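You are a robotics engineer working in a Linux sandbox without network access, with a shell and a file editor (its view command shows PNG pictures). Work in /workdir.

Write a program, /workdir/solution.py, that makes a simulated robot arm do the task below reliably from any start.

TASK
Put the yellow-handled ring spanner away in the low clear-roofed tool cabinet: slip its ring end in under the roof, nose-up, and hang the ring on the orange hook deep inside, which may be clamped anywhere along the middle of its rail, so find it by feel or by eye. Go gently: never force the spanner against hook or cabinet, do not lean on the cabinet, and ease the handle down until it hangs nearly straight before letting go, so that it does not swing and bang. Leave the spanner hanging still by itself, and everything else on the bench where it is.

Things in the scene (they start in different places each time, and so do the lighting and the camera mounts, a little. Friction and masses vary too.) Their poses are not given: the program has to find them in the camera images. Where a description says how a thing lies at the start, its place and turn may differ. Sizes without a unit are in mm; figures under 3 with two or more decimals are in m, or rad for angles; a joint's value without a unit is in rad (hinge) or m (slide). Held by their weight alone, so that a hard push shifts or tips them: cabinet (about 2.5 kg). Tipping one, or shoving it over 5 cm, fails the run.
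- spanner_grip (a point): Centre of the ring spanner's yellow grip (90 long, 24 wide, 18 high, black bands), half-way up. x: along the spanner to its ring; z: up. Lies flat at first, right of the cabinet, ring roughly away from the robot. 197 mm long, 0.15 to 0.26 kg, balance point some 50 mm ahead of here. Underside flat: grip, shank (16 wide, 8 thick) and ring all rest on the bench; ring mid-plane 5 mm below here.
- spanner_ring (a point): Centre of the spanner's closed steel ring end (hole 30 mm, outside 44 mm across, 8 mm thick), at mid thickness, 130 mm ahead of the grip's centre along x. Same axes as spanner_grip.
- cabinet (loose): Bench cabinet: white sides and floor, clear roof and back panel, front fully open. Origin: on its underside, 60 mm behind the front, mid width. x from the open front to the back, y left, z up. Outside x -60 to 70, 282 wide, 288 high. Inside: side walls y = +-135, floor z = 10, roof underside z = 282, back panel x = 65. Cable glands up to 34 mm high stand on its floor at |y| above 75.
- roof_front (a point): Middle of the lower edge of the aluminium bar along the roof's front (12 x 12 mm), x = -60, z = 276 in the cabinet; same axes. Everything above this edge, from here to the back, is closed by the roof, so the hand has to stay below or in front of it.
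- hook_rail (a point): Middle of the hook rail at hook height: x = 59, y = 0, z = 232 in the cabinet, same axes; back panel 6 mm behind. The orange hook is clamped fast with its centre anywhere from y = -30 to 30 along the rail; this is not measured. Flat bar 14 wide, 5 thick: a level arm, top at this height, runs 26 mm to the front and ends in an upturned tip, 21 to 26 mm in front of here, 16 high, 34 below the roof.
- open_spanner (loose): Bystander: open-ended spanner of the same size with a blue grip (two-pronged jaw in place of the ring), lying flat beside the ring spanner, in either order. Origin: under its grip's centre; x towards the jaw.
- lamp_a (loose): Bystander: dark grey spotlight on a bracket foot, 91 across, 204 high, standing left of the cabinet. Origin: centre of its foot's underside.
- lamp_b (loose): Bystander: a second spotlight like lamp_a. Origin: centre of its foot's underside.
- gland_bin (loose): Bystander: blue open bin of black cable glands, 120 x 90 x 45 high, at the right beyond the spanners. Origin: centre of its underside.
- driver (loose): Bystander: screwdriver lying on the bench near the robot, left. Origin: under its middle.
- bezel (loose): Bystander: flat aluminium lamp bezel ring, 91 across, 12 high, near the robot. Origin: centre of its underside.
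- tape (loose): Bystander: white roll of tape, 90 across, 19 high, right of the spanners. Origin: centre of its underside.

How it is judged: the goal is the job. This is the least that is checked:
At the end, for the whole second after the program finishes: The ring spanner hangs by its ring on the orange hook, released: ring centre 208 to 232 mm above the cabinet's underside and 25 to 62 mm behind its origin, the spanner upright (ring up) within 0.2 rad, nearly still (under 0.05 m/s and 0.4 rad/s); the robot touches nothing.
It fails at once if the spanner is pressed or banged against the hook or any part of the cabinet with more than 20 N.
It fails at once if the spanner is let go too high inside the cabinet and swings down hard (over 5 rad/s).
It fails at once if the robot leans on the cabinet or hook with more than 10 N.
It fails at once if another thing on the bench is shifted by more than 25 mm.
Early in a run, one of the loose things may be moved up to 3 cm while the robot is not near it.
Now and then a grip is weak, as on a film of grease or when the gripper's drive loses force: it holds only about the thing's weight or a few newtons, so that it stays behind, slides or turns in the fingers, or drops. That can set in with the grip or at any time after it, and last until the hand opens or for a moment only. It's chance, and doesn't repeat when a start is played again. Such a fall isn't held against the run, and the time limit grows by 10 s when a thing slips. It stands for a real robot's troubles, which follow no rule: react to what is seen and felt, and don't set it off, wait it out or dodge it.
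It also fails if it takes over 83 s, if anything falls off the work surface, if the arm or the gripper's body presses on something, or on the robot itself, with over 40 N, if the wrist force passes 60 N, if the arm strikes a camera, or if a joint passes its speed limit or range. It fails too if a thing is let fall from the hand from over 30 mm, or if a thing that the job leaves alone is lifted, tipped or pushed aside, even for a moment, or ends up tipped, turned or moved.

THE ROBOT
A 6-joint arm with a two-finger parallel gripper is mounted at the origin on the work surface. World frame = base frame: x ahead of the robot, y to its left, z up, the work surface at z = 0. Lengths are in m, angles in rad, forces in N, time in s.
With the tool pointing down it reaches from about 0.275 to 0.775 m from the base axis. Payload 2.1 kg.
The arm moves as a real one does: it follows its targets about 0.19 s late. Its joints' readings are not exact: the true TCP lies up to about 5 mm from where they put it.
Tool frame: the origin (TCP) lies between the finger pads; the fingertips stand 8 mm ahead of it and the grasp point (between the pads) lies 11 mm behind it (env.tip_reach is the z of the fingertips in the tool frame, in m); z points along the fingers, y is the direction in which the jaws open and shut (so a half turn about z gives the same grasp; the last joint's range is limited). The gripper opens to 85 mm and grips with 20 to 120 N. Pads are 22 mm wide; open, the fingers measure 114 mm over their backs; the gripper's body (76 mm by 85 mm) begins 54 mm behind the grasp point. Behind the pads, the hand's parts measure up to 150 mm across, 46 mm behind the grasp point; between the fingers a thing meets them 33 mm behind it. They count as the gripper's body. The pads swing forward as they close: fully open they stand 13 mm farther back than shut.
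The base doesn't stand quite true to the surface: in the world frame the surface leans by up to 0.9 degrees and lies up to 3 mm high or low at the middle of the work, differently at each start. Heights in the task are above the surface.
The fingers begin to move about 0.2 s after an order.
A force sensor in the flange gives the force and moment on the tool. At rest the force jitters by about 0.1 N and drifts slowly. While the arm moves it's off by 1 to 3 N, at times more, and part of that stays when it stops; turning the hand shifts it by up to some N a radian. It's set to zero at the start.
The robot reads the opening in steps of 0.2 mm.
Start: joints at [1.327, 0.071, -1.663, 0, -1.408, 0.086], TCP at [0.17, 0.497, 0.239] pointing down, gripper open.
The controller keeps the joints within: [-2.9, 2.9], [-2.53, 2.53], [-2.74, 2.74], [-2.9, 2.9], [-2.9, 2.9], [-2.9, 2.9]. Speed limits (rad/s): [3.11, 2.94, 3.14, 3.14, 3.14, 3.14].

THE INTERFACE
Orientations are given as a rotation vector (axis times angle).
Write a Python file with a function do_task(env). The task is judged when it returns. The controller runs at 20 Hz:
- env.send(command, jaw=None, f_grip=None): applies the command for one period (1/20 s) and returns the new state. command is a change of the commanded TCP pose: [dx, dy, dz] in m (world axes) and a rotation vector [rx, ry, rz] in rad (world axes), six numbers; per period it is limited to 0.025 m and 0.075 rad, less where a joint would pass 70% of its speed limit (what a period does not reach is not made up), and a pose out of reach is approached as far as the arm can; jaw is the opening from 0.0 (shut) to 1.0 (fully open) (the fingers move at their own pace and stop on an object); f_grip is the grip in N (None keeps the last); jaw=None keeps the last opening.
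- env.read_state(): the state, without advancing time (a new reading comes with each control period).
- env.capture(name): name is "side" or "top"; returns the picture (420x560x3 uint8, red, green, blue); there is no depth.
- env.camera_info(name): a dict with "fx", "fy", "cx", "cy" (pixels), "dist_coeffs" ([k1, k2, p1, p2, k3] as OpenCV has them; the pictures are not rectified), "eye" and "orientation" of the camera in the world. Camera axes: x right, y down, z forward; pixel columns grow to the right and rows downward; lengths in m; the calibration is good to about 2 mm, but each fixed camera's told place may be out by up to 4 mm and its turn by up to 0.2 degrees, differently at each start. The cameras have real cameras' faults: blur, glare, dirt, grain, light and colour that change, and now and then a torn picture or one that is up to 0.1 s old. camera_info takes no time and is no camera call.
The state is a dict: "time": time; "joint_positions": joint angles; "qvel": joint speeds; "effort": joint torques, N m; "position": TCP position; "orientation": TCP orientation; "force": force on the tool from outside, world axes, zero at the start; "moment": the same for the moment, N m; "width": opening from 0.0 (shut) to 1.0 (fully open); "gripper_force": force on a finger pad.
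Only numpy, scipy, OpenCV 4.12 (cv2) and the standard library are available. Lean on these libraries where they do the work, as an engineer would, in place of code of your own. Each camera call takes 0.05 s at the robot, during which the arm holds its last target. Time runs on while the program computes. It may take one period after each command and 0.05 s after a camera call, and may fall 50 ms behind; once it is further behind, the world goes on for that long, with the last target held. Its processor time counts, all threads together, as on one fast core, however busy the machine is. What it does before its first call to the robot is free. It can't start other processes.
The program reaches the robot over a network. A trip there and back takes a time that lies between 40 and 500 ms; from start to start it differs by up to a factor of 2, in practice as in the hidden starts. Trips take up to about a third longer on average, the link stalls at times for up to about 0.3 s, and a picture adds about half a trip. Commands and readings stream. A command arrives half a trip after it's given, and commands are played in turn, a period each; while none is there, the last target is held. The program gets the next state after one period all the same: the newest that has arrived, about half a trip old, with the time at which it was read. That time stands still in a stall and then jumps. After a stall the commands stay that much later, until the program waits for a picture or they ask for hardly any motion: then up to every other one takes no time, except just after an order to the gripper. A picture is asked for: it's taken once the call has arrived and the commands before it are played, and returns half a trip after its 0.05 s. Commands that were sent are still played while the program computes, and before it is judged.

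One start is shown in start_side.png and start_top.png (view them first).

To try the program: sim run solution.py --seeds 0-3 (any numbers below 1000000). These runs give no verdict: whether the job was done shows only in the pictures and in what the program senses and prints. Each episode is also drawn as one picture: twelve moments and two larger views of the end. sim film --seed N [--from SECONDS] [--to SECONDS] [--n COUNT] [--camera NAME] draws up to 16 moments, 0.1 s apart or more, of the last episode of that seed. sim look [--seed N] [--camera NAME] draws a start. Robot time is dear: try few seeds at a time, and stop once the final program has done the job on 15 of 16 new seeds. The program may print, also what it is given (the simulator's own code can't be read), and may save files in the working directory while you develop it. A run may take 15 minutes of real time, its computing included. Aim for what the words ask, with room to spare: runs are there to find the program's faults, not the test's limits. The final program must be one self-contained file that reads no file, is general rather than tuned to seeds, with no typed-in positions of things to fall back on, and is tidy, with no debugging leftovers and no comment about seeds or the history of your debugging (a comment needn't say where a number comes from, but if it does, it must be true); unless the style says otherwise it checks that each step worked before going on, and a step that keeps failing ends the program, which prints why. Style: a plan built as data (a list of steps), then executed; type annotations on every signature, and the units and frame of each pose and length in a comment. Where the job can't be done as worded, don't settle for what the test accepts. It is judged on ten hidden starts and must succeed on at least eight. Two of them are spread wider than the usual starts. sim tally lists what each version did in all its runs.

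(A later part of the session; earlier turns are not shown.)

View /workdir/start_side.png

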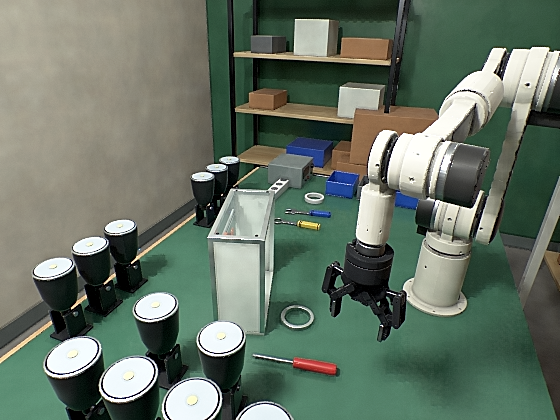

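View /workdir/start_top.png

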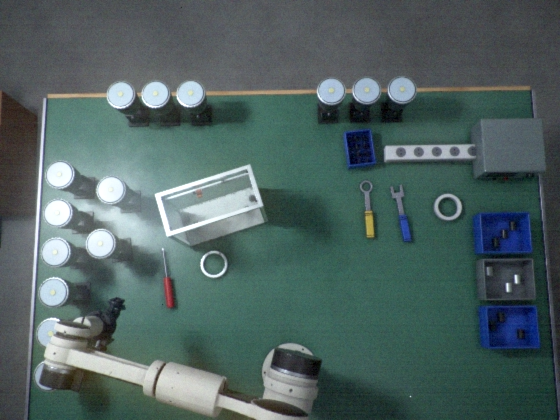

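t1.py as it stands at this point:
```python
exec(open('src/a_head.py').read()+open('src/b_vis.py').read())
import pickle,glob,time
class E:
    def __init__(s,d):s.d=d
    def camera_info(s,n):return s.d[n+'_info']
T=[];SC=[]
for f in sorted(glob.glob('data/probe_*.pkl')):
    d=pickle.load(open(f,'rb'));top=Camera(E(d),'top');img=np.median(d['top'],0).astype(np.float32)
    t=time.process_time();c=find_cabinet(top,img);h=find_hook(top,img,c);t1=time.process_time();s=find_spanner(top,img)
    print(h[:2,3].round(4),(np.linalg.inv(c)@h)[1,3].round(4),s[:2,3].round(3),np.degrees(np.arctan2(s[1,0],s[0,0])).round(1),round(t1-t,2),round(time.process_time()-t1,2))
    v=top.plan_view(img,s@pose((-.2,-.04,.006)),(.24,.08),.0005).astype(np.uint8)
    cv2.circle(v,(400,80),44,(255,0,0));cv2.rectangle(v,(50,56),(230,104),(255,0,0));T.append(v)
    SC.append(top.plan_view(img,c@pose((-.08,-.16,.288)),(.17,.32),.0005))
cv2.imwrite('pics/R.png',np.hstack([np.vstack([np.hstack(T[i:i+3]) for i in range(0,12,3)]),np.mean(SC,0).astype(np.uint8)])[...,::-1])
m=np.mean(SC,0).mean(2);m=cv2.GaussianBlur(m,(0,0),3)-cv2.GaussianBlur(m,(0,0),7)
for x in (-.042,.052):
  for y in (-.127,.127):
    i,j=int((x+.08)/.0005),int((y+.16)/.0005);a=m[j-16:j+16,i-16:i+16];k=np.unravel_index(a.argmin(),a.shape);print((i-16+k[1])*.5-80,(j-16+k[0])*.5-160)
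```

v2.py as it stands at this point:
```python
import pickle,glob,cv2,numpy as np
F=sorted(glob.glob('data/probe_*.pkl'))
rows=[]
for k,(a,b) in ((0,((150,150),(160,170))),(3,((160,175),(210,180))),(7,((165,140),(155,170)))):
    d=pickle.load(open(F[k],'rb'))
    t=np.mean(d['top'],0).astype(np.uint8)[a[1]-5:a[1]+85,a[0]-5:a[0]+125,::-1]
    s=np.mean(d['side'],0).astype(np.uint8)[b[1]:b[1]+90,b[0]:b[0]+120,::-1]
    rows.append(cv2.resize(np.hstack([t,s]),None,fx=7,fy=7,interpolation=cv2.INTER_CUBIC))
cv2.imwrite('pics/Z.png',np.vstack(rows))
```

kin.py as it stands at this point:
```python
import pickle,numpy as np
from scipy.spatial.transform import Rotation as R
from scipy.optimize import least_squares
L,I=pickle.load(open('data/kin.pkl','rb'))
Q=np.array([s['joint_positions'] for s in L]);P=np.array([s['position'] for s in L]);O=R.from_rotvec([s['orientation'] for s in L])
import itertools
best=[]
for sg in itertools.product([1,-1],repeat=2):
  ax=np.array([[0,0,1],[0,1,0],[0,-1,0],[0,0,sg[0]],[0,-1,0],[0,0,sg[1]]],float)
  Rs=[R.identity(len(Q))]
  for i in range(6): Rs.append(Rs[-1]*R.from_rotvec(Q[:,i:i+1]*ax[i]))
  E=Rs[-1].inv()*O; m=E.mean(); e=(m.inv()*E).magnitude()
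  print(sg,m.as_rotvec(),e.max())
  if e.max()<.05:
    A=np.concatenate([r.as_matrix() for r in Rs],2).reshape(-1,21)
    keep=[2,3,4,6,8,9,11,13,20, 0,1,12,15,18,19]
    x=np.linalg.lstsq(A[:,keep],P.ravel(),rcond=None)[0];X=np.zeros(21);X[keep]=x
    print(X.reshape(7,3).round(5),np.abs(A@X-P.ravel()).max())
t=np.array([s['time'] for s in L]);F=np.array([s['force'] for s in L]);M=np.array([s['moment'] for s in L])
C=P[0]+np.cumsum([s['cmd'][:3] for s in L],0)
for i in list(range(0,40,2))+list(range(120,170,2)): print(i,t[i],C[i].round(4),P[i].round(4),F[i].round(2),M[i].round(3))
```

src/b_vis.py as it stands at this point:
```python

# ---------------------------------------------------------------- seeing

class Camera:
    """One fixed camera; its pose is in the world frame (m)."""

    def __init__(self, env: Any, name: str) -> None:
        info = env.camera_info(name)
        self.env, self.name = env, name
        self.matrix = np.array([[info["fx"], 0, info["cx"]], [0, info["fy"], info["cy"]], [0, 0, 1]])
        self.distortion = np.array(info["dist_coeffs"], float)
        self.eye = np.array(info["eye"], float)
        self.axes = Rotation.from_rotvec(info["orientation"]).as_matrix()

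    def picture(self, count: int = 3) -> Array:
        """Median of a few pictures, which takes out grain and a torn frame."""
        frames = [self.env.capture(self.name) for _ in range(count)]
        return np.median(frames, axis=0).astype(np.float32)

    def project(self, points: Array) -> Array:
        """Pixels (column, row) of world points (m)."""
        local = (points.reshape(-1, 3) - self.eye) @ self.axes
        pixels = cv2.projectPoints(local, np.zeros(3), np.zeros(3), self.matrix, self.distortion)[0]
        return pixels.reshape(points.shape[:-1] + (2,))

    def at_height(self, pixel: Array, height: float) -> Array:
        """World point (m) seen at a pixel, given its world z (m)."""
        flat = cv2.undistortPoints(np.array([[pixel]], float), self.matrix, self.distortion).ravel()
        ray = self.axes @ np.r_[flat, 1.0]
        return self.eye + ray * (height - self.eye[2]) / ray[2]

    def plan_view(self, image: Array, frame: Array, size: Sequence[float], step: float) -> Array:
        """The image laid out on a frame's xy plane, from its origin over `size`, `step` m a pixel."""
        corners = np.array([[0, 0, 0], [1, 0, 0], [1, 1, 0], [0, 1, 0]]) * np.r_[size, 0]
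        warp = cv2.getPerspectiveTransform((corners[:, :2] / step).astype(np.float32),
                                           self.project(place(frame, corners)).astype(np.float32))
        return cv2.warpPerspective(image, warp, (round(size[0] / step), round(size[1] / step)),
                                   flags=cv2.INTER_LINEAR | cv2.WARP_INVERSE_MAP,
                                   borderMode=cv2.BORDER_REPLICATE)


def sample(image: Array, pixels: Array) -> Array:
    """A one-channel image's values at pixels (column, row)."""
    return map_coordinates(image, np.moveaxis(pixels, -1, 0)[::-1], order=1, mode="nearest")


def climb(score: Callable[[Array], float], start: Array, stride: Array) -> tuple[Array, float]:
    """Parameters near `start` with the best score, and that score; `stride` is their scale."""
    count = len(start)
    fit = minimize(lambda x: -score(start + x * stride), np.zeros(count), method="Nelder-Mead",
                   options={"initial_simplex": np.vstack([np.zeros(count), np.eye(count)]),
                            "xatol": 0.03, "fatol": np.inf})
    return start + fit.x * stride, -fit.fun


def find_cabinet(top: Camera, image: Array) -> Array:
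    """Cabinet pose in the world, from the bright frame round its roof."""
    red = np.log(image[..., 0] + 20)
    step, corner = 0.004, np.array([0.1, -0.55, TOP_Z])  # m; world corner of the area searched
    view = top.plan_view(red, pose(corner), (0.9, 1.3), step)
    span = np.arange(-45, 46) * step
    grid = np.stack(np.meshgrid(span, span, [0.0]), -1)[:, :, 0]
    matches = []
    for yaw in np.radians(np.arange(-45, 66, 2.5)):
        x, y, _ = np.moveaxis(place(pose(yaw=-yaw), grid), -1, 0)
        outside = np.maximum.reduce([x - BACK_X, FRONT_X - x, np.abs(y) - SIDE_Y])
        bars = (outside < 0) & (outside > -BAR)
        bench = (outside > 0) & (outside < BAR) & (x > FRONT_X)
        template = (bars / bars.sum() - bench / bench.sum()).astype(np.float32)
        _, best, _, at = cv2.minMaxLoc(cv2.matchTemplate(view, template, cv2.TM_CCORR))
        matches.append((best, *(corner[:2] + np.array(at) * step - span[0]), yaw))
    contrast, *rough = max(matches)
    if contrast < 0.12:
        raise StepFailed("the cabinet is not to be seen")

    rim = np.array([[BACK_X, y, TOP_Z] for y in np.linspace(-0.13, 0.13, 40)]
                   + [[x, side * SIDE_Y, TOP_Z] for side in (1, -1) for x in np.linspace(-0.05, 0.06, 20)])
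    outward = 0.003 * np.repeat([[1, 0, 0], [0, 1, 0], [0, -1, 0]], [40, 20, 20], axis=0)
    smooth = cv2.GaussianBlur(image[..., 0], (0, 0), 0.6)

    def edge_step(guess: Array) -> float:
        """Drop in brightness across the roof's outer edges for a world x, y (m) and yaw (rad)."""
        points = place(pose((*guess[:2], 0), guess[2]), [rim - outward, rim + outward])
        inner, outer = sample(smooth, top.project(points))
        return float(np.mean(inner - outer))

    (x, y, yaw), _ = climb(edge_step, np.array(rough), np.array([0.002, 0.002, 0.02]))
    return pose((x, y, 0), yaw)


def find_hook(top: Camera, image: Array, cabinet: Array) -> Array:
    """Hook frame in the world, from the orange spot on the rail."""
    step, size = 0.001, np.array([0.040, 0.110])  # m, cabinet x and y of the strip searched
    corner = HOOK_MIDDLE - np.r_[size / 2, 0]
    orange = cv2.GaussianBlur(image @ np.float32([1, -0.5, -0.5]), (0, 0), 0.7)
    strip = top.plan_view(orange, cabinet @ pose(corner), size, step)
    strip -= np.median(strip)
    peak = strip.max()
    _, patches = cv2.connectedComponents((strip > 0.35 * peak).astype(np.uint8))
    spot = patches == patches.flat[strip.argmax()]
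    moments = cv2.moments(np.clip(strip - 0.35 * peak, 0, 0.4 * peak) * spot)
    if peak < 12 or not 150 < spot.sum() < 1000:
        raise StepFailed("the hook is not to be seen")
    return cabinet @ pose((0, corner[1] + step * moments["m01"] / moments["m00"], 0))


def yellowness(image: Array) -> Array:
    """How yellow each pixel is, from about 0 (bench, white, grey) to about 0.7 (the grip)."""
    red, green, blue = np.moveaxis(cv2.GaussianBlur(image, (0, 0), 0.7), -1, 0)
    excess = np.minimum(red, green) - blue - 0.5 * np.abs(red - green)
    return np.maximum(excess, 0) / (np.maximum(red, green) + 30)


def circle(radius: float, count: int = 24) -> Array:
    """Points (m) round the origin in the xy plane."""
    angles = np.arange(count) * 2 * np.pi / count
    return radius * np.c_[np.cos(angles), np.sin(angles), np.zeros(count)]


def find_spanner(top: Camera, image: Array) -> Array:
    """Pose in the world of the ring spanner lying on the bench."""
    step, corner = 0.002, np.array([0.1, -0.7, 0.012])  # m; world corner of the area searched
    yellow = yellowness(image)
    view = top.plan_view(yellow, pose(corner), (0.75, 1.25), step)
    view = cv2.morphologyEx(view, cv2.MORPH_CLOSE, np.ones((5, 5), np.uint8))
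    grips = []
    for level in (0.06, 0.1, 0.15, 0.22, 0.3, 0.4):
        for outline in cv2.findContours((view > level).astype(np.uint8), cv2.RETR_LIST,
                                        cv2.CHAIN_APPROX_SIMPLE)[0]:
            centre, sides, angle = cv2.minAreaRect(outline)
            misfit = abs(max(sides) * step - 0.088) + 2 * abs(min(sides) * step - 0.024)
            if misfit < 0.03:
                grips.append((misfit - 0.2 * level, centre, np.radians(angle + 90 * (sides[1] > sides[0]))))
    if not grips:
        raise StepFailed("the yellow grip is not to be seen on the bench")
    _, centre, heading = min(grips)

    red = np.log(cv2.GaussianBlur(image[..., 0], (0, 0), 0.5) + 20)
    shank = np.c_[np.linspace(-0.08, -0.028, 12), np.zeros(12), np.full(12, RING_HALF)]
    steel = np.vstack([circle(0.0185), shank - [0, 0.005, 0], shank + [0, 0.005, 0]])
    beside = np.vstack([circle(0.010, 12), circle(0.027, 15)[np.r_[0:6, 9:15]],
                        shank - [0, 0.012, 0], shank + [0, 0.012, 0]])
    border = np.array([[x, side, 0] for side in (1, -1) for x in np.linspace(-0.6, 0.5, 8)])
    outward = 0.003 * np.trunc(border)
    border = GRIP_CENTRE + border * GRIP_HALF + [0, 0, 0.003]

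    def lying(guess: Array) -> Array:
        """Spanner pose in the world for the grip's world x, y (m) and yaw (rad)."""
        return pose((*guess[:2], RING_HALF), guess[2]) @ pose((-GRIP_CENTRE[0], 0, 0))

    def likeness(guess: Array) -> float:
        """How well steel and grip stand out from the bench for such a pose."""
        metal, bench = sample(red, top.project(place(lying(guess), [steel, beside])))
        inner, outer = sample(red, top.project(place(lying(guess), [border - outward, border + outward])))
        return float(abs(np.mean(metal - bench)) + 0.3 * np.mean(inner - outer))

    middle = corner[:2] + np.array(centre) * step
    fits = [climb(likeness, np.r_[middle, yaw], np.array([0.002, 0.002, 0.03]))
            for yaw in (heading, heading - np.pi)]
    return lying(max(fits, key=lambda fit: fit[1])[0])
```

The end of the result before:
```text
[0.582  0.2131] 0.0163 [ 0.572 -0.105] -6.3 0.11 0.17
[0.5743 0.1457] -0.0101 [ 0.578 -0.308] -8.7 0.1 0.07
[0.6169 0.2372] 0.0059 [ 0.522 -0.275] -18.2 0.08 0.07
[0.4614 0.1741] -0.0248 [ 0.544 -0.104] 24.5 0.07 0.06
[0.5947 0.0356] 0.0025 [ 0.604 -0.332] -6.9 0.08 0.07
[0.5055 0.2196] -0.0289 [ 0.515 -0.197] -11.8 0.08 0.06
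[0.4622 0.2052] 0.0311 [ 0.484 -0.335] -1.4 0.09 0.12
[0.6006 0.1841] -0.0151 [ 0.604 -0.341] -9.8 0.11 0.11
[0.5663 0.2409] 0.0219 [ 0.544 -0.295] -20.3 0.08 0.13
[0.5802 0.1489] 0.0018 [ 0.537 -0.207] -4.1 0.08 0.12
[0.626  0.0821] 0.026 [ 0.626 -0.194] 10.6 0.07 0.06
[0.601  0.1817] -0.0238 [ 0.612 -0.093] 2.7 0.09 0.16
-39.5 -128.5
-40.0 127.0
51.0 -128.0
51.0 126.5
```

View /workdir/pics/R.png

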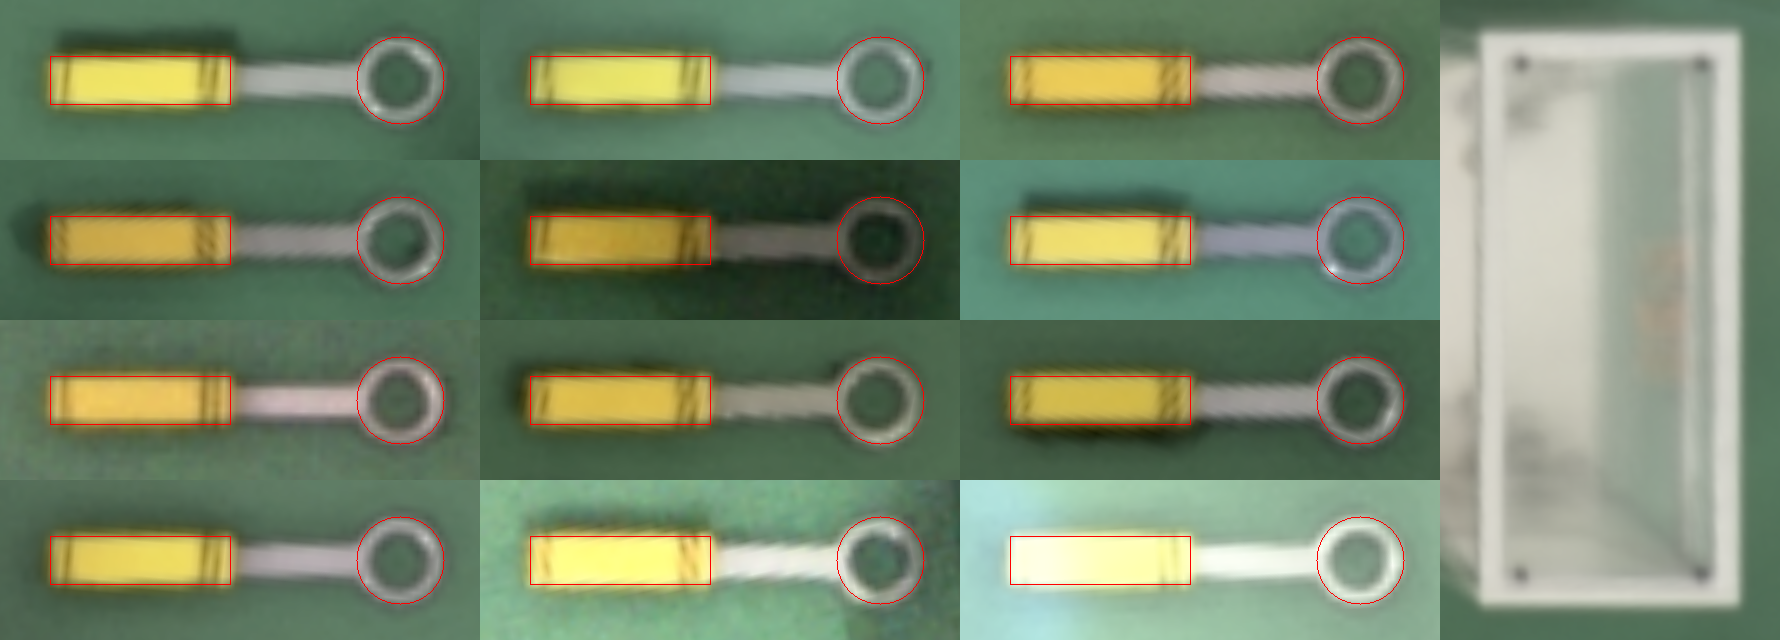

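```bash
cd /workdir; mkdir -p looks; for s in $(seq 12 71); do p=$(sim look --seed $s --camera top | awk '{print $2}'); mv $p looks/$s.png; done
cat > t2.py <<'E'
exec(open('src/a_head.py').read()+open('src/b_vis.py').read())
import pickle,glob,time
class E:
    def __init__(s,d):s.d=d
    def camera_info(s,n):return s.d[n+'_info']
D=[pickle.load(open(f,'rb')) for f in sorted(glob.glob('data/probe_*.pkl'))]
i=dict(D[0]['top_info']);i['eye']=np.mean([d['top_info']['eye'] for d in D],0);i['orientation']=Rotation.from_rotvec([d['top_info']['orientation'] for d in D]).mean().as_rotvec()
top=Camera(E({'top_info':i}),'top');out=[]
for k in range(12,72):
    img=cv2.imread(f'looks/{k}.png')[...,::-1].astype(np.float32)
    try:
        c=find_cabinet(top,img);h=find_hook(top,img,c);s=find_spanner(top,img);out.append((c,h,s))
        print(k,c[:2,3].round(3),'r',np.hypot(*c[:2,3]).round(2),'yaw',np.degrees(np.arctan2(c[1,0],c[0,0])).round(),'sp',s[:2,3].round(2),np.degrees(np.arctan2(s[1,0],s[0,0])).round(),'in cab',(np.linalg.inv(c)@s)[:2,3].round(3))
    except StepFailed as e: print(k,e,img.shape)
for d in D:
    top=Camera(E(d),'top');img=np.median(d['top'],0).astype(np.float32);c=find_cabinet(top,img);out.append((c,find_hook(top,img,c),find_spanner(top,img)))
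np.save('data/layouts.npy',out)
L,I=pickle.load(open('data/kin.pkl','rb'))
cv2.imwrite('pics/k2.png',np.hstack([cv2.resize(I[1][150:270,310:430],None,fx=6,fy=6,interpolation=cv2.INTER_CUBIC),cv2.resize(D[1]['side'][0][110:350,300:540],None,fx=3,fy=3,interpolation=cv2.INTER_CUBIC)])[...,::-1])
E
python3 t2.py
```

View /workdir/pics/k2.png

```text
12 [0.644 0.104] r 0.65 yaw 3.0 sp [ 0.66 -0.28] 22.0 in cab [-0.009 -0.381]
13 [0.566 0.086] r 0.57 yaw 6.0 sp [ 0.58 -0.14] -10.0 in cab [-0.007 -0.228]
14 [0.599 0.035] r 0.6 yaw 17.0 sp [ 0.54 -0.32] 3.0 in cab [-0.162 -0.326]
15 [0.586 0.286] r 0.65 yaw 0.0 sp [ 0.52 -0.32] -6.0 in cab [-0.07  -0.609]
16 [0.497 0.058] r 0.5 yaw 8.0 sp [ 0.53 -0.42] -28.0 in cab [-0.038 -0.476]
17 [0.57  0.108] r 0.58 yaw 7.0 sp [ 0.51 -0.37] 2.0 in cab [-0.121 -0.472]
18 [0.512 0.234] r 0.56 yaw 0.0 sp [ 0.45 -0.41] -28.0 in cab [-0.065 -0.639]
19 [0.565 0.216] r 0.6 yaw 1.0 sp [0.66 0.13] -89.0 in cab [ 0.096 -0.092]
20 [0.476 0.277] r 0.55 yaw 11.0 sp [ 0.56 -0.31] 11.0 in cab [-0.026 -0.591]
21 the hook is not to be seen (420, 560, 3)
22 the hook is not to be seen (420, 560, 3)
23 [0.577 0.137] r 0.59 yaw 1.0 sp [ 0.49 -0.36] 4.0 in cab [-0.096 -0.493]
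24 [0.643 0.075] r 0.65 yaw 9.0 sp [ 0.56 -0.25] 12.0 in cab [-0.127 -0.305]
25 [0.511 0.235] r 0.56 yaw 14.0 sp [ 0.61 -0.42] -11.0 in cab [-0.061 -0.661]
26 [0.642 0.151] r 0.66 yaw 13.0 sp [ 0.62 -0.35] -9.0 in cab [-0.138 -0.483]
27 [0.601 0.208] r 0.64 yaw 5.0 sp [ 0.64 -0.33] -21.0 in cab [-0.009 -0.542]
28 [0.599 0.158] r 0.62 yaw 0.0 sp [ 0.62 -0.3 ] -1.0 in cab [ 0.018 -0.456]
29 [0.54 0.07] r 0.54 yaw 7.0 sp [ 0.57 -0.18] -17.0 in cab [ 0.004 -0.25 ]
30 [0.486 0.257] r 0.55 yaw 14.0 sp [ 0.54 -0.28] 7.0 in cab [-0.079 -0.536]
31 [0.52  0.162] r 0.55 yaw 8.0 sp [ 0.49 -0.37] -2.0 in cab [-0.111 -0.522]
32 [0.53 0.29] r 0.6 yaw 8.0 sp [ 0.56 -0.13] 24.0 in cab [-0.03  -0.419]
33 [0.65  0.042] r 0.65 yaw 4.0 sp [ 0.59 -0.17] 0.0 in cab [-0.076 -0.21 ]
34 [0.561 0.119] r 0.57 yaw 12.0 sp [0.73 0.01] -76.0 in cab [ 0.142 -0.139]
35 [0.526 0.064] r 0.53 yaw 20.0 sp [ 0.6  -0.29] -2.0 in cab [-0.051 -0.361]
36 [0.658 0.113] r 0.67 yaw 8.0 sp [ 0.55 -0.35] 8.0 in cab [-0.17  -0.445]
37 [0.61  0.136] r 0.63 yaw 15.0 sp [ 0.57 -0.32] -37.0 in cab [-0.163 -0.427]
38 [ 0.546 -0.001] r 0.55 yaw 12.0 sp [ 0.52 -0.35] 0.0 in cab [-0.098 -0.331]
39 [0.501 0.278] r 0.57 yaw 7.0 sp [ 0.56 -0.29] 14.0 in cab [-0.006 -0.567]
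40 [0.594 0.188] r 0.62 yaw 2.0 sp [ 0.53 -0.49] -24.0 in cab [-0.087 -0.676]
41 [0.562 0.294] r 0.63 yaw 17.0 sp [ 0.61 -0.3 ] -15.0 in cab [-0.134 -0.585]
42 [0.54  0.037] r 0.54 yaw 13.0 sp [ 0.51 -0.37] -29.0 in cab [-0.114 -0.393]
43 [0.535 0.192] r 0.57 yaw 16.0 sp [ 0.55 -0.33] -20.0 in cab [-0.132 -0.506]
44 [0.599 0.111] r 0.61 yaw 21.0 sp [ 0.61 -0.16] -3.0 in cab [-0.092 -0.254]
45 [0.62  0.148] r 0.64 yaw 17.0 sp [ 0.52 -0.3 ] -10.0 in cab [-0.22  -0.397]
46 [0.643 0.018] r 0.64 yaw 13.0 sp [ 0.56 -0.22] -15.0 in cab [-0.137 -0.209]
47 [0.5   0.291] r 0.58 yaw 4.0 sp [ 0.47 -0.31] -6.0 in cab [-0.076 -0.602]
48 [0.6   0.198] r 0.63 yaw 13.0 sp [0.37 0.58] 161.0 in cab [-0.139  0.418]
49 [0.547 0.072] r 0.55 yaw 14.0 sp [ 0.55 -0.17] 18.0 in cab [-0.056 -0.232]
50 [0.55  0.274] r 0.61 yaw 20.0 sp [ 0.58 -0.27] -6.0 in cab [-0.158 -0.523]
51 [0.584 0.243] r 0.63 yaw 4.0 sp [ 0.44 -0.26] -165.0 in cab [-0.176 -0.495]
52 [0.583 0.138] r 0.6 yaw 1.0 sp [ 0.56 -0.14] 16.0 in cab [-0.031 -0.279]
53 [0.588 0.244] r 0.64 yaw 20.0 sp [ 0.67 -0.05] 24.0 in cab [-0.025 -0.305]
54 [0.627 0.061] r 0.63 yaw 12.0 sp [ 0.56 -0.19] -6.0 in cab [-0.121 -0.231]
55 [0.64  0.115] r 0.65 yaw 4.0 sp [ 0.56 -0.11] -5.0 in cab [-0.1   -0.221]
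56 [0.628 0.094] r 0.63 yaw 17.0 sp [ 0.57 -0.34] 7.0 in cab [-0.183 -0.401]
57 [0.52  0.229] r 0.57 yaw 8.0 sp [ 0.59 -0.35] 3.0 in cab [-0.006 -0.586]
58 [0.598 0.106] r 0.61 yaw 4.0 sp [ 0.6  -0.15] 21.0 in cab [-0.016 -0.25 ]
59 [0.575 0.11 ] r 0.59 yaw 7.0 sp [ 0.62 -0.32] 5.0 in cab [-0.007 -0.43 ]
60 [0.531 0.022] r 0.53 yaw 19.0 sp [ 0.53 -0.3 ] 1.0 in cab [-0.106 -0.304]
61 [0.564 0.115] r 0.58 yaw 14.0 sp [ 0.63 -0.28] -7.0 in cab [-0.036 -0.402]
62 [0.576 0.146] r 0.59 yaw 7.0 sp [ 0.46 -0.38] -12.0 in cab [-0.178 -0.511]
63 the hook is not to be seen (420, 560, 3)
64 [0.609 0.253] r 0.66 yaw 8.0 sp [ 0.61 -0.14] -0.0 in cab [-0.055 -0.387]
65 [0.476 0.17 ] r 0.51 yaw 4.0 sp [ 0.45 -0.4 ] -9.0 in cab [-0.062 -0.566]
66 [0.615 0.075] r 0.62 yaw 13.0 sp [ 0.57 -0.36] -14.0 in cab [-0.138 -0.413]
67 [0.573 0.214] r 0.61 yaw 6.0 sp [ 0.44 -0.51] -43.0 in cab [-0.203 -0.711]
68 [0.554 0.275] r 0.62 yaw 15.0 sp [ 0.53 -0.23] 19.0 in cab [-0.15  -0.478]
69 the hook is not to be seen (420, 560, 3)
70 [0.655 0.146] r 0.67 yaw 19.0 sp [ 0.59 -0.31] 6.0 in cab [-0.206 -0.406]
71 [0.583 0.077] r 0.59 yaw 13.0 sp [ 0.62 -0.2 ] 17.0 in cab [-0.03  -0.281]
```

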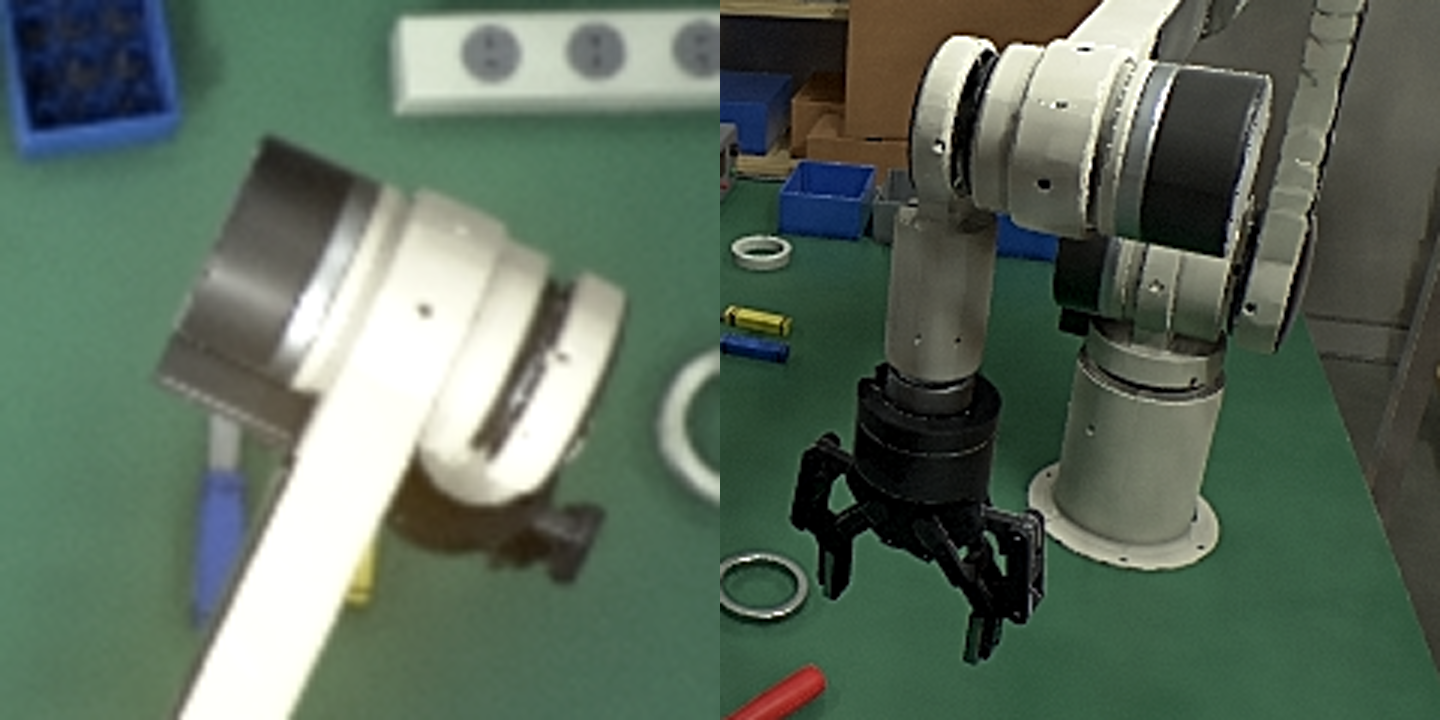

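```bash
cd /workdir; python3 -c "
import cv2,numpy as np
I=[cv2.imread(f'looks/{k}.png') for k in (19,21,22,34,48,51,63,69,67)]
cv2.imwrite('pics/F.png',np.vstack([np.hstack(I[i:i+3]) for i in (0,3,6)]))"
```

View /workdir/pics/F.png

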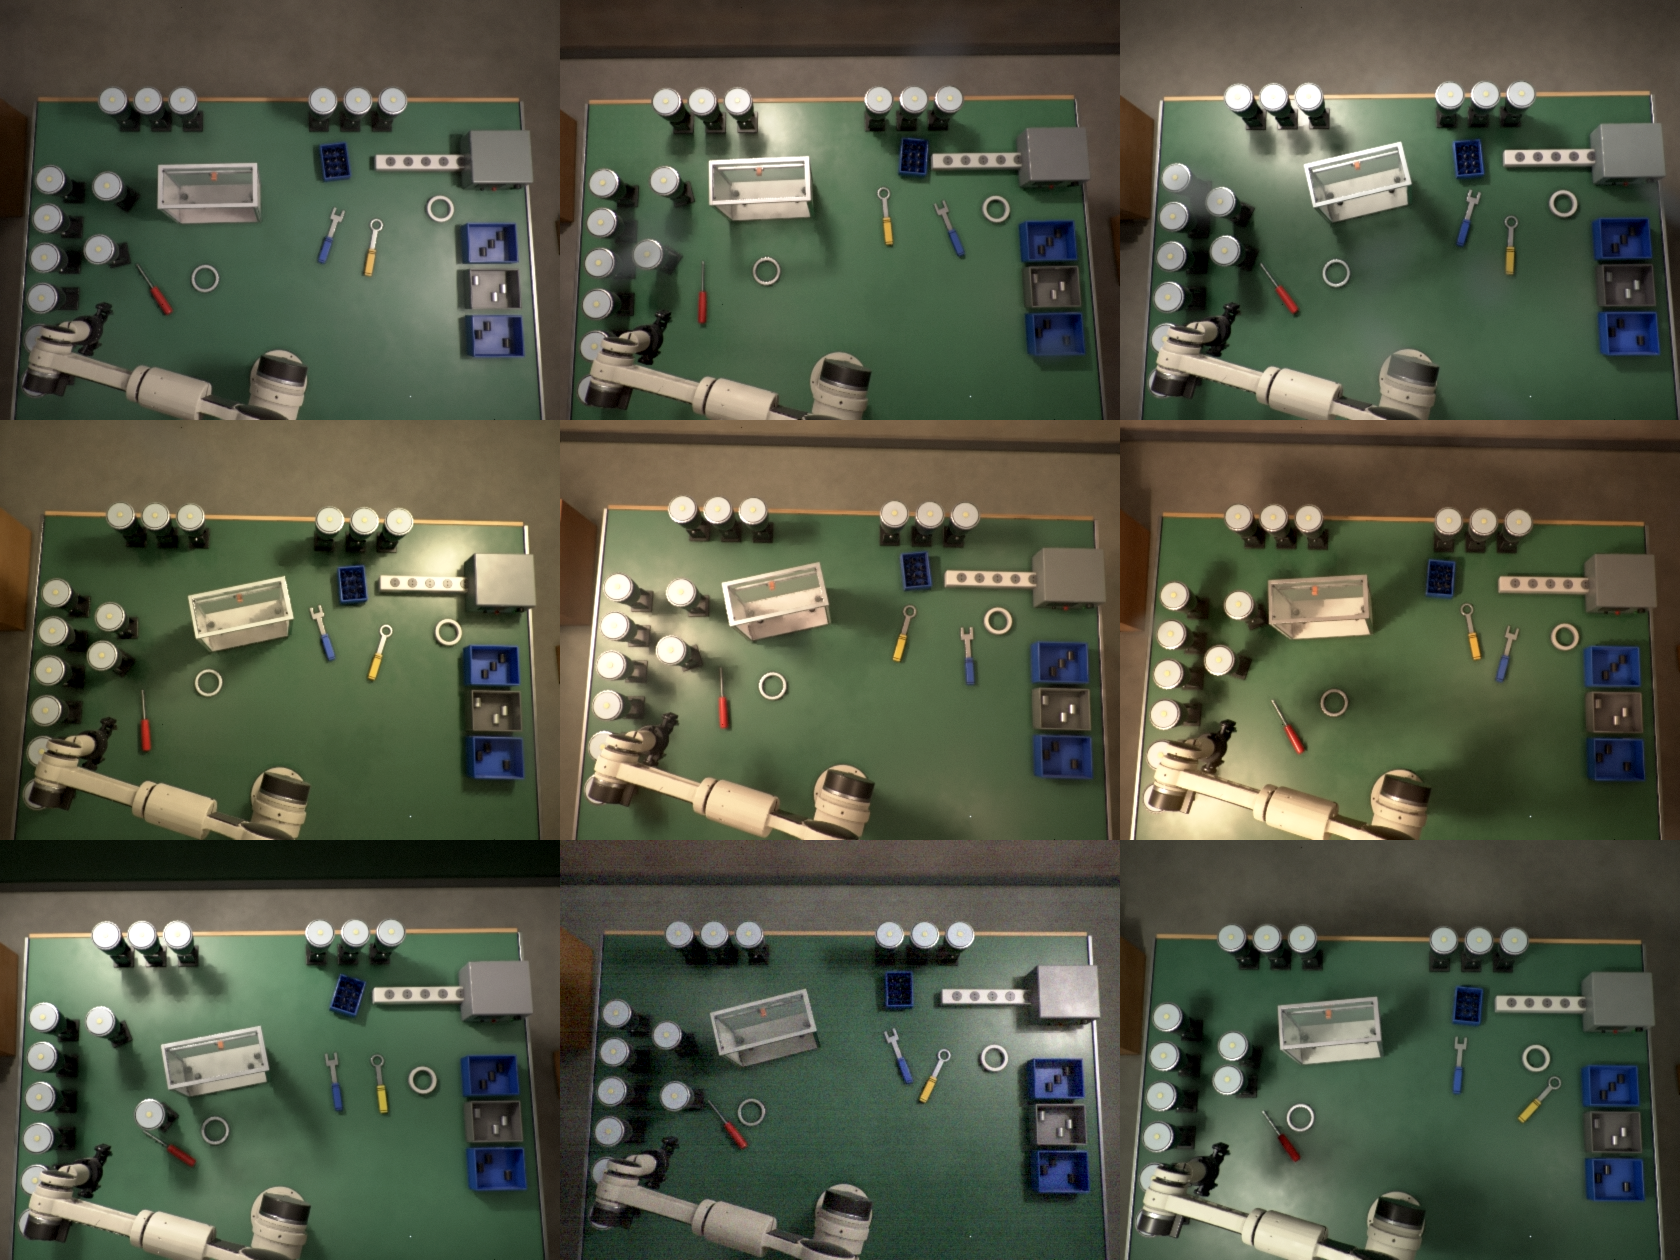

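```bash
cd /workdir; python3 - <<'E'
s=open('src/b_vis.py').read()
i=s.index('def find_cabinet');j=s.index('    rim = np.array')
s=s[:i]+'''def search(view: Array, step: float, reach: float, yaws: Array,
           parts: Callable[[Array, Array], list[tuple[Array, Array]]]) -> tuple[float, Array, float]:
    """Best match of a shape in a plan view: its contrast, place (m, view's frame) and yaw (rad).

    `parts` maps x and y (m, shape's frame, up to `reach`) to pairs of a bright and a dark mask.
    The weakest pair counts, so that all of the shape has to be there.
    """
    half = round(reach / step)
    x, y = np.meshgrid(*[np.arange(-half, half + 1) * step] * 2)
    matches = []
    for yaw in yaws:
        masks = parts(x * np.cos(yaw) + y * np.sin(yaw), y * np.cos(yaw) - x * np.sin(yaw))
        templates = [np.float32(bright / bright.sum() - dark / dark.sum()) for bright, dark in masks]
        scores = np.min([cv2.matchTemplate(view, template, cv2.TM_CCORR) for template in templates], axis=0)
        _, best, _, at = cv2.minMaxLoc(scores)
        matches.append((best, at, yaw))
    best, at, yaw = max(matches)
    return best, (np.array(at) + half) * step, yaw


def find_cabinet(top: Camera, image: Array) -> Array:
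    """Cabinet pose in the world, from the bright frame round its roof."""

    def bars(x: Array, y: Array) -> list[tuple[Array, Array]]:
        """The back, left and right bar, each with the bench beside it."""
        deep, wide = (x > FRONT_X) & (x < BACK_X), np.abs(y) < SIDE_Y
        return [((beyond > -BAR) & (beyond < 0) & along, (beyond > 0) & (beyond < BAR) & along)
                for beyond, along in ((x - BACK_X, wide), (y - SIDE_Y, deep), (-y - SIDE_Y, deep))]

    step, corner = 0.005, np.array([0.2, -0.35, TOP_Z])  # m; world corner of the area searched
    view = top.plan_view(np.log(image[..., 0] + 20), pose(corner), (0.72, 0.95), step)
    contrast, centre, yaw = search(view, step, 0.17, np.radians(np.arange(-27, 50, 3)), bars)
    if contrast < 0.08:
        raise StepFailed("the cabinet is not to be seen")
    rough = np.r_[corner[:2] + centre, yaw]

'''+s[j:]
s=s.replace("climb(edge_step, np.array(rough),","climb(edge_step, rough,")
i=s.index('def yellowness');j=s.index('def circle')
s=s[:i]+'''def yellowness(image: Array) -> Array:
    """How yellow each pixel is, in grey levels."""
    red, green, blue = np.moveaxis(image, -1, 0)
    return np.maximum(np.minimum(red, green) - blue, 0)


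'''+s[j:]
i=s.index('    step, corner = 0.002');j=s.index('    red = np.log(cv2.Gauss')
s=s[:i]+'''
    def grip(x: Array, y: Array) -> list[tuple[Array, Array]]:
        """Each half of the grip, with the bench on both sides of it."""
        across = np.abs(y) / GRIP_HALF[1]
        return [(half & (across < 1), half & (across > 1.3) & (across < 2.3))
                for half in (np.abs(x - end) < 0.02 for end in (-0.022, 0.022))]

    step, corner = 0.004, np.array([0.1, -0.7, 0.012])  # m; world corner of the area searched
    view = top.plan_view(yellowness(image), pose(corner), (0.74, 1.25), step)
    contrast, centre, heading = search(view, step, 0.052, np.radians(np.arange(-90, 90, 7.5)), grip)
    if contrast < 20:
        raise StepFailed("the yellow grip is not to be seen on the bench")

'''+s[j:]
s=s.replace("middle = corner[:2] + np.array(centre) * step","middle = corner[:2] + centre").replace("np.array([0.002, 0.002, 0.03])","np.array([0.003, 0.003, 0.04])")
s=s.replace("    return best, (np","    DBG.append(round(best,2))\n    return best, (np")
open('src/b_vis.py','w').write(s)
t=open('t2.py').read()
t=t.replace("import pickle","DBG=[];V=[]\nimport pickle").replace("out.append((c,h,s))\n        print(k,","out.append((c,h,s));V.append(top.plan_view(img,s@pose((-.2,-.04,.006)),(.24,.08),.001));cv2.circle(V[-1],(200,40),22,(255,0,0));cv2.rectangle(V[-1],(25,28),(115,52),(255,0,0));H.append(top.plan_view(img,h@pose((-.08,-.17,.235)),(.2,.34),.002));cv2.line(H[-1],(0,85),(50,85),(255,0,0))\n        if 0:print(k,").replace("out=[]","out=[];H=[]")
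t=t[:t.index('L,I=')]+"print(sorted(DBG[::2])[:8],sorted(DBG[1::2])[:8]);cv2.imwrite('pics/R.png',np.vstack([np.hstack(V[i:i+5]) for i in range(0,60,5)]+[np.hstack(H[i:i+12]) for i in range(0,60,12)])[...,::-1].astype(np.uint8))"
open('t2.py','w').write(t)
E
time python3 t2.py
```

View /workdir/pics/R.png

```text
21 the hook is not to be seen (420, 560, 3)
22 the hook is not to be seen (420, 560, 3)
59 the hook is not to be seen (420, 560, 3)
63 the hook is not to be seen (420, 560, 3)
[0.16, 0.23, 0.26, 0.28, 0.29, 0.3, 0.31, 0.31] [0.23, 0.3, 0.44, 0.48, 0.72, 36.05, 48.45, 52.64]
Traceback (most recent call last):
  File "/workdir/t2.py", line 19, in <module>
    print(sorted(DBG[::2])[:8],sorted(DBG[1::2])[:8]);cv2.imwrite('pics/R.png',np.vstack([np.hstack(V[i:i+5]) for i in range(0,60,5)]+[np.hstack(H[i:i+12]) for i in range(0,60,12)])[...,::-1].astype(np.uint8))
                                                                               ~~~~~~~~~^^^^^^^^^^^^^^^^^^^^^^^^^^^^^^^^^^^^^^^^^^^^^^^^^^^^^^^^^^^^^^^^^^^^^^^^^^^^^^^^^^^^^^^^^^^^^
ValueError: all the input array dimensions except for the concatenation axis must match exactly, but along dimension 1, the array at index 0 has size 1200 and the array at index 11 has size 240

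real	0m14.200s
user	0m14.601s
sys	0m0.219s
```

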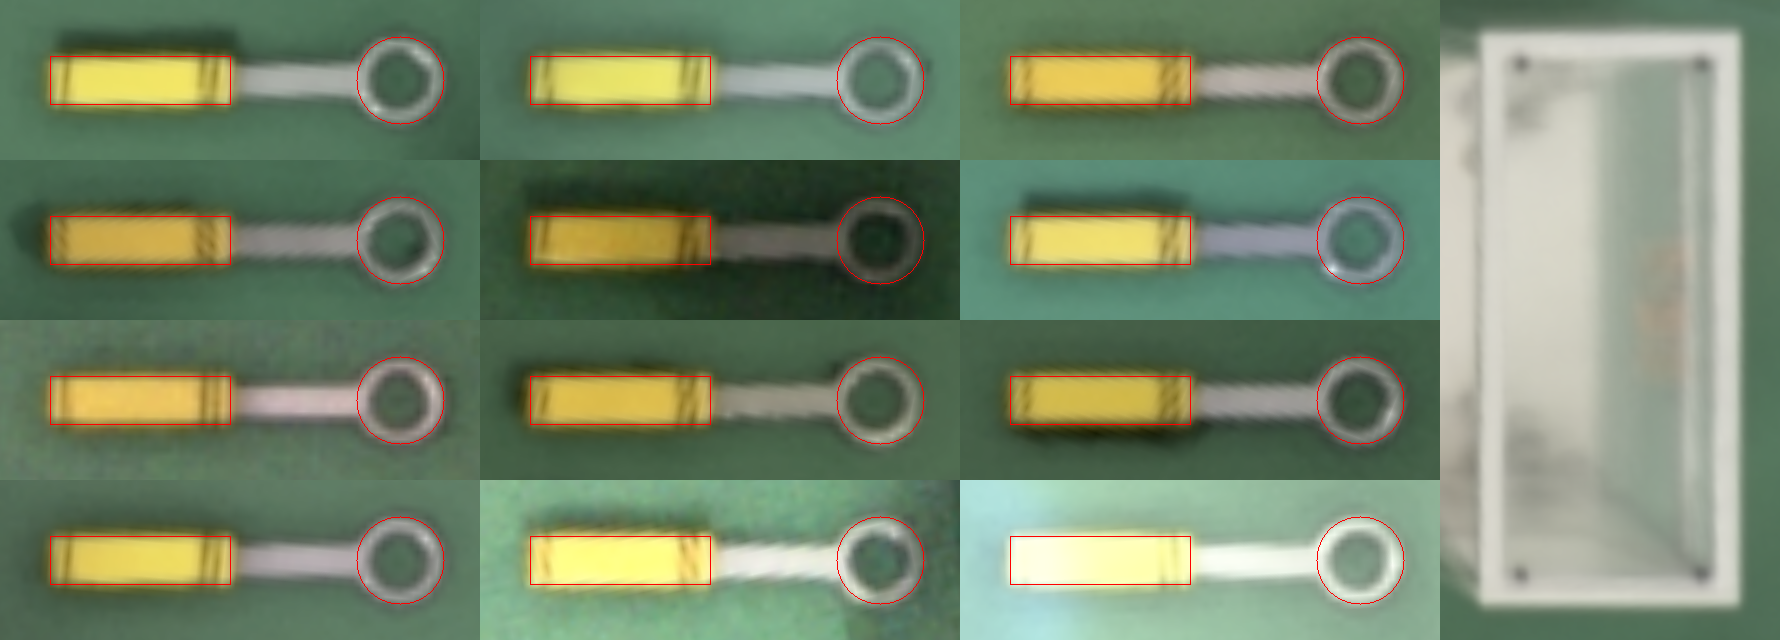

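```bash
cd /workdir; python3 - <<'E'
s=open('src/b_vis.py').read()
i=s.index('def search');j=s.index('    rim = np.array')
s=s[:i]+'''def search(views: Sequence[Array], step: float, reach: float, yaws: Array,
           parts: Callable[[Array, Array], list[tuple[Array, Array]]]) -> tuple[float, Array, float]:
    """Best match of a shape in plan views: its contrast, place (m, views' frame) and yaw (rad).

    `parts` maps x and y (m, shape's frame, up to `reach`) to a bright and a dark mask for each view.
    The weakest part counts, so that all of the shape has to be there.
    """
    half = round(reach / step)
    x, y = np.meshgrid(*[np.arange(-half, half + 1) * step] * 2)
    matches = []
    for yaw in yaws:
        masks = parts(x * np.cos(yaw) + y * np.sin(yaw), y * np.cos(yaw) - x * np.sin(yaw))
        scores = [cv2.matchTemplate(view, np.float32(bright / bright.sum() - dark / dark.sum()), cv2.TM_CCORR)
                  for view, (bright, dark) in zip(views, masks)]
        _, best, _, at = cv2.minMaxLoc(np.min(scores, axis=0) + 0.1 * np.mean(scores, axis=0))
        matches.append((best, at, yaw))
    best, at, yaw = max(matches)
    DBG.append(round(best,2))
    return best, (np.array(at) + half) * step, yaw


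def orangeness(image: Array) -> Array:
    """How orange each pixel is, in grey levels."""
    return cv2.GaussianBlur(image @ np.float32([1, -0.5, -0.5]), (0, 0), 0.7)


def find_cabinet(top: Camera, image: Array) -> Array:
    """Cabinet pose in the world, from the pale frame round its roof and the hook within."""

    def parts(x: Array, y: Array) -> list[tuple[Array, Array]]:
        """The back, left and right bar, each with the bench beside it; then the hook's stretch of rail."""
        deep, wide = (x > FRONT_X) & (x < BACK_X), np.abs(y) < SIDE_Y
        bars = [((beyond > -BAR) & (beyond < 0) & along, (beyond > 0) & (beyond < BAR) & along)
                for beyond, along in ((x - BACK_X, wide), (y - SIDE_Y, deep), (-y - SIDE_Y, deep))]
        rail = (np.abs(x - HOOK_MIDDLE[0]) < 0.012) & wide
        return bars + [(rail & (np.abs(y) < 0.045), rail & (np.abs(y) > 0.045))]

    step, corner, size = 0.005, np.array([0.2, -0.35]), (0.72, 0.95)  # m; world area searched
    red, green, _ = np.moveaxis(np.log(image + 20), -1, 0)
    pale = top.plan_view(2 * red - green, pose((*corner, TOP_Z)), size, step)
    orange = top.plan_view(orangeness(image), pose((*corner, HOOK_MIDDLE[2])), size, step)
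    orange = np.clip(orange - cv2.medianBlur(orange, 5), 0, None) + np.clip(orange - cv2.blur(orange, (11, 11)) - 15, 0, None)
    contrast, centre, yaw = search([pale] * 3 + [0.12 * orange], step, 0.17, np.radians(np.arange(-27, 50, 3)), parts)
    if contrast < 0.08:
        raise StepFailed("the cabinet is not to be seen")
    rough = np.r_[corner + centre, yaw]

'''+s[j:]
s=s.replace("    orange = np.clip(orange - cv2.medianBlur(orange, 5), 0, None) + np.clip(orange - cv2.blur(orange, (11, 11)) - 15, 0, None)\n","    orange = np.maximum(orange - cv2.blur(orange, (11, 11)) - 10, 0)\n")
s=s.replace("    orange = cv2.GaussianBlur(image @ np.float32([1, -0.5, -0.5]), (0, 0), 0.7)\n    strip = top.plan_view(orange,","    strip = top.plan_view(orangeness(image),")
s=s.replace("search(view, step, 0.052","search([view] * 2, step, 0.052")
open('src/b_vis.py','w').write(s)
E
time python3 t2.py
```

View /workdir/pics/R.png

```text
[0.23, 0.29, 0.31, 0.31, 0.33, 0.34, 0.35, 0.38] [39.71, 53.36, 58.0, 60.32, 62.78, 63.58, 64.42, 65.08]

real	0m21.606s
user	0m17.896s
sys	0m0.865s
```

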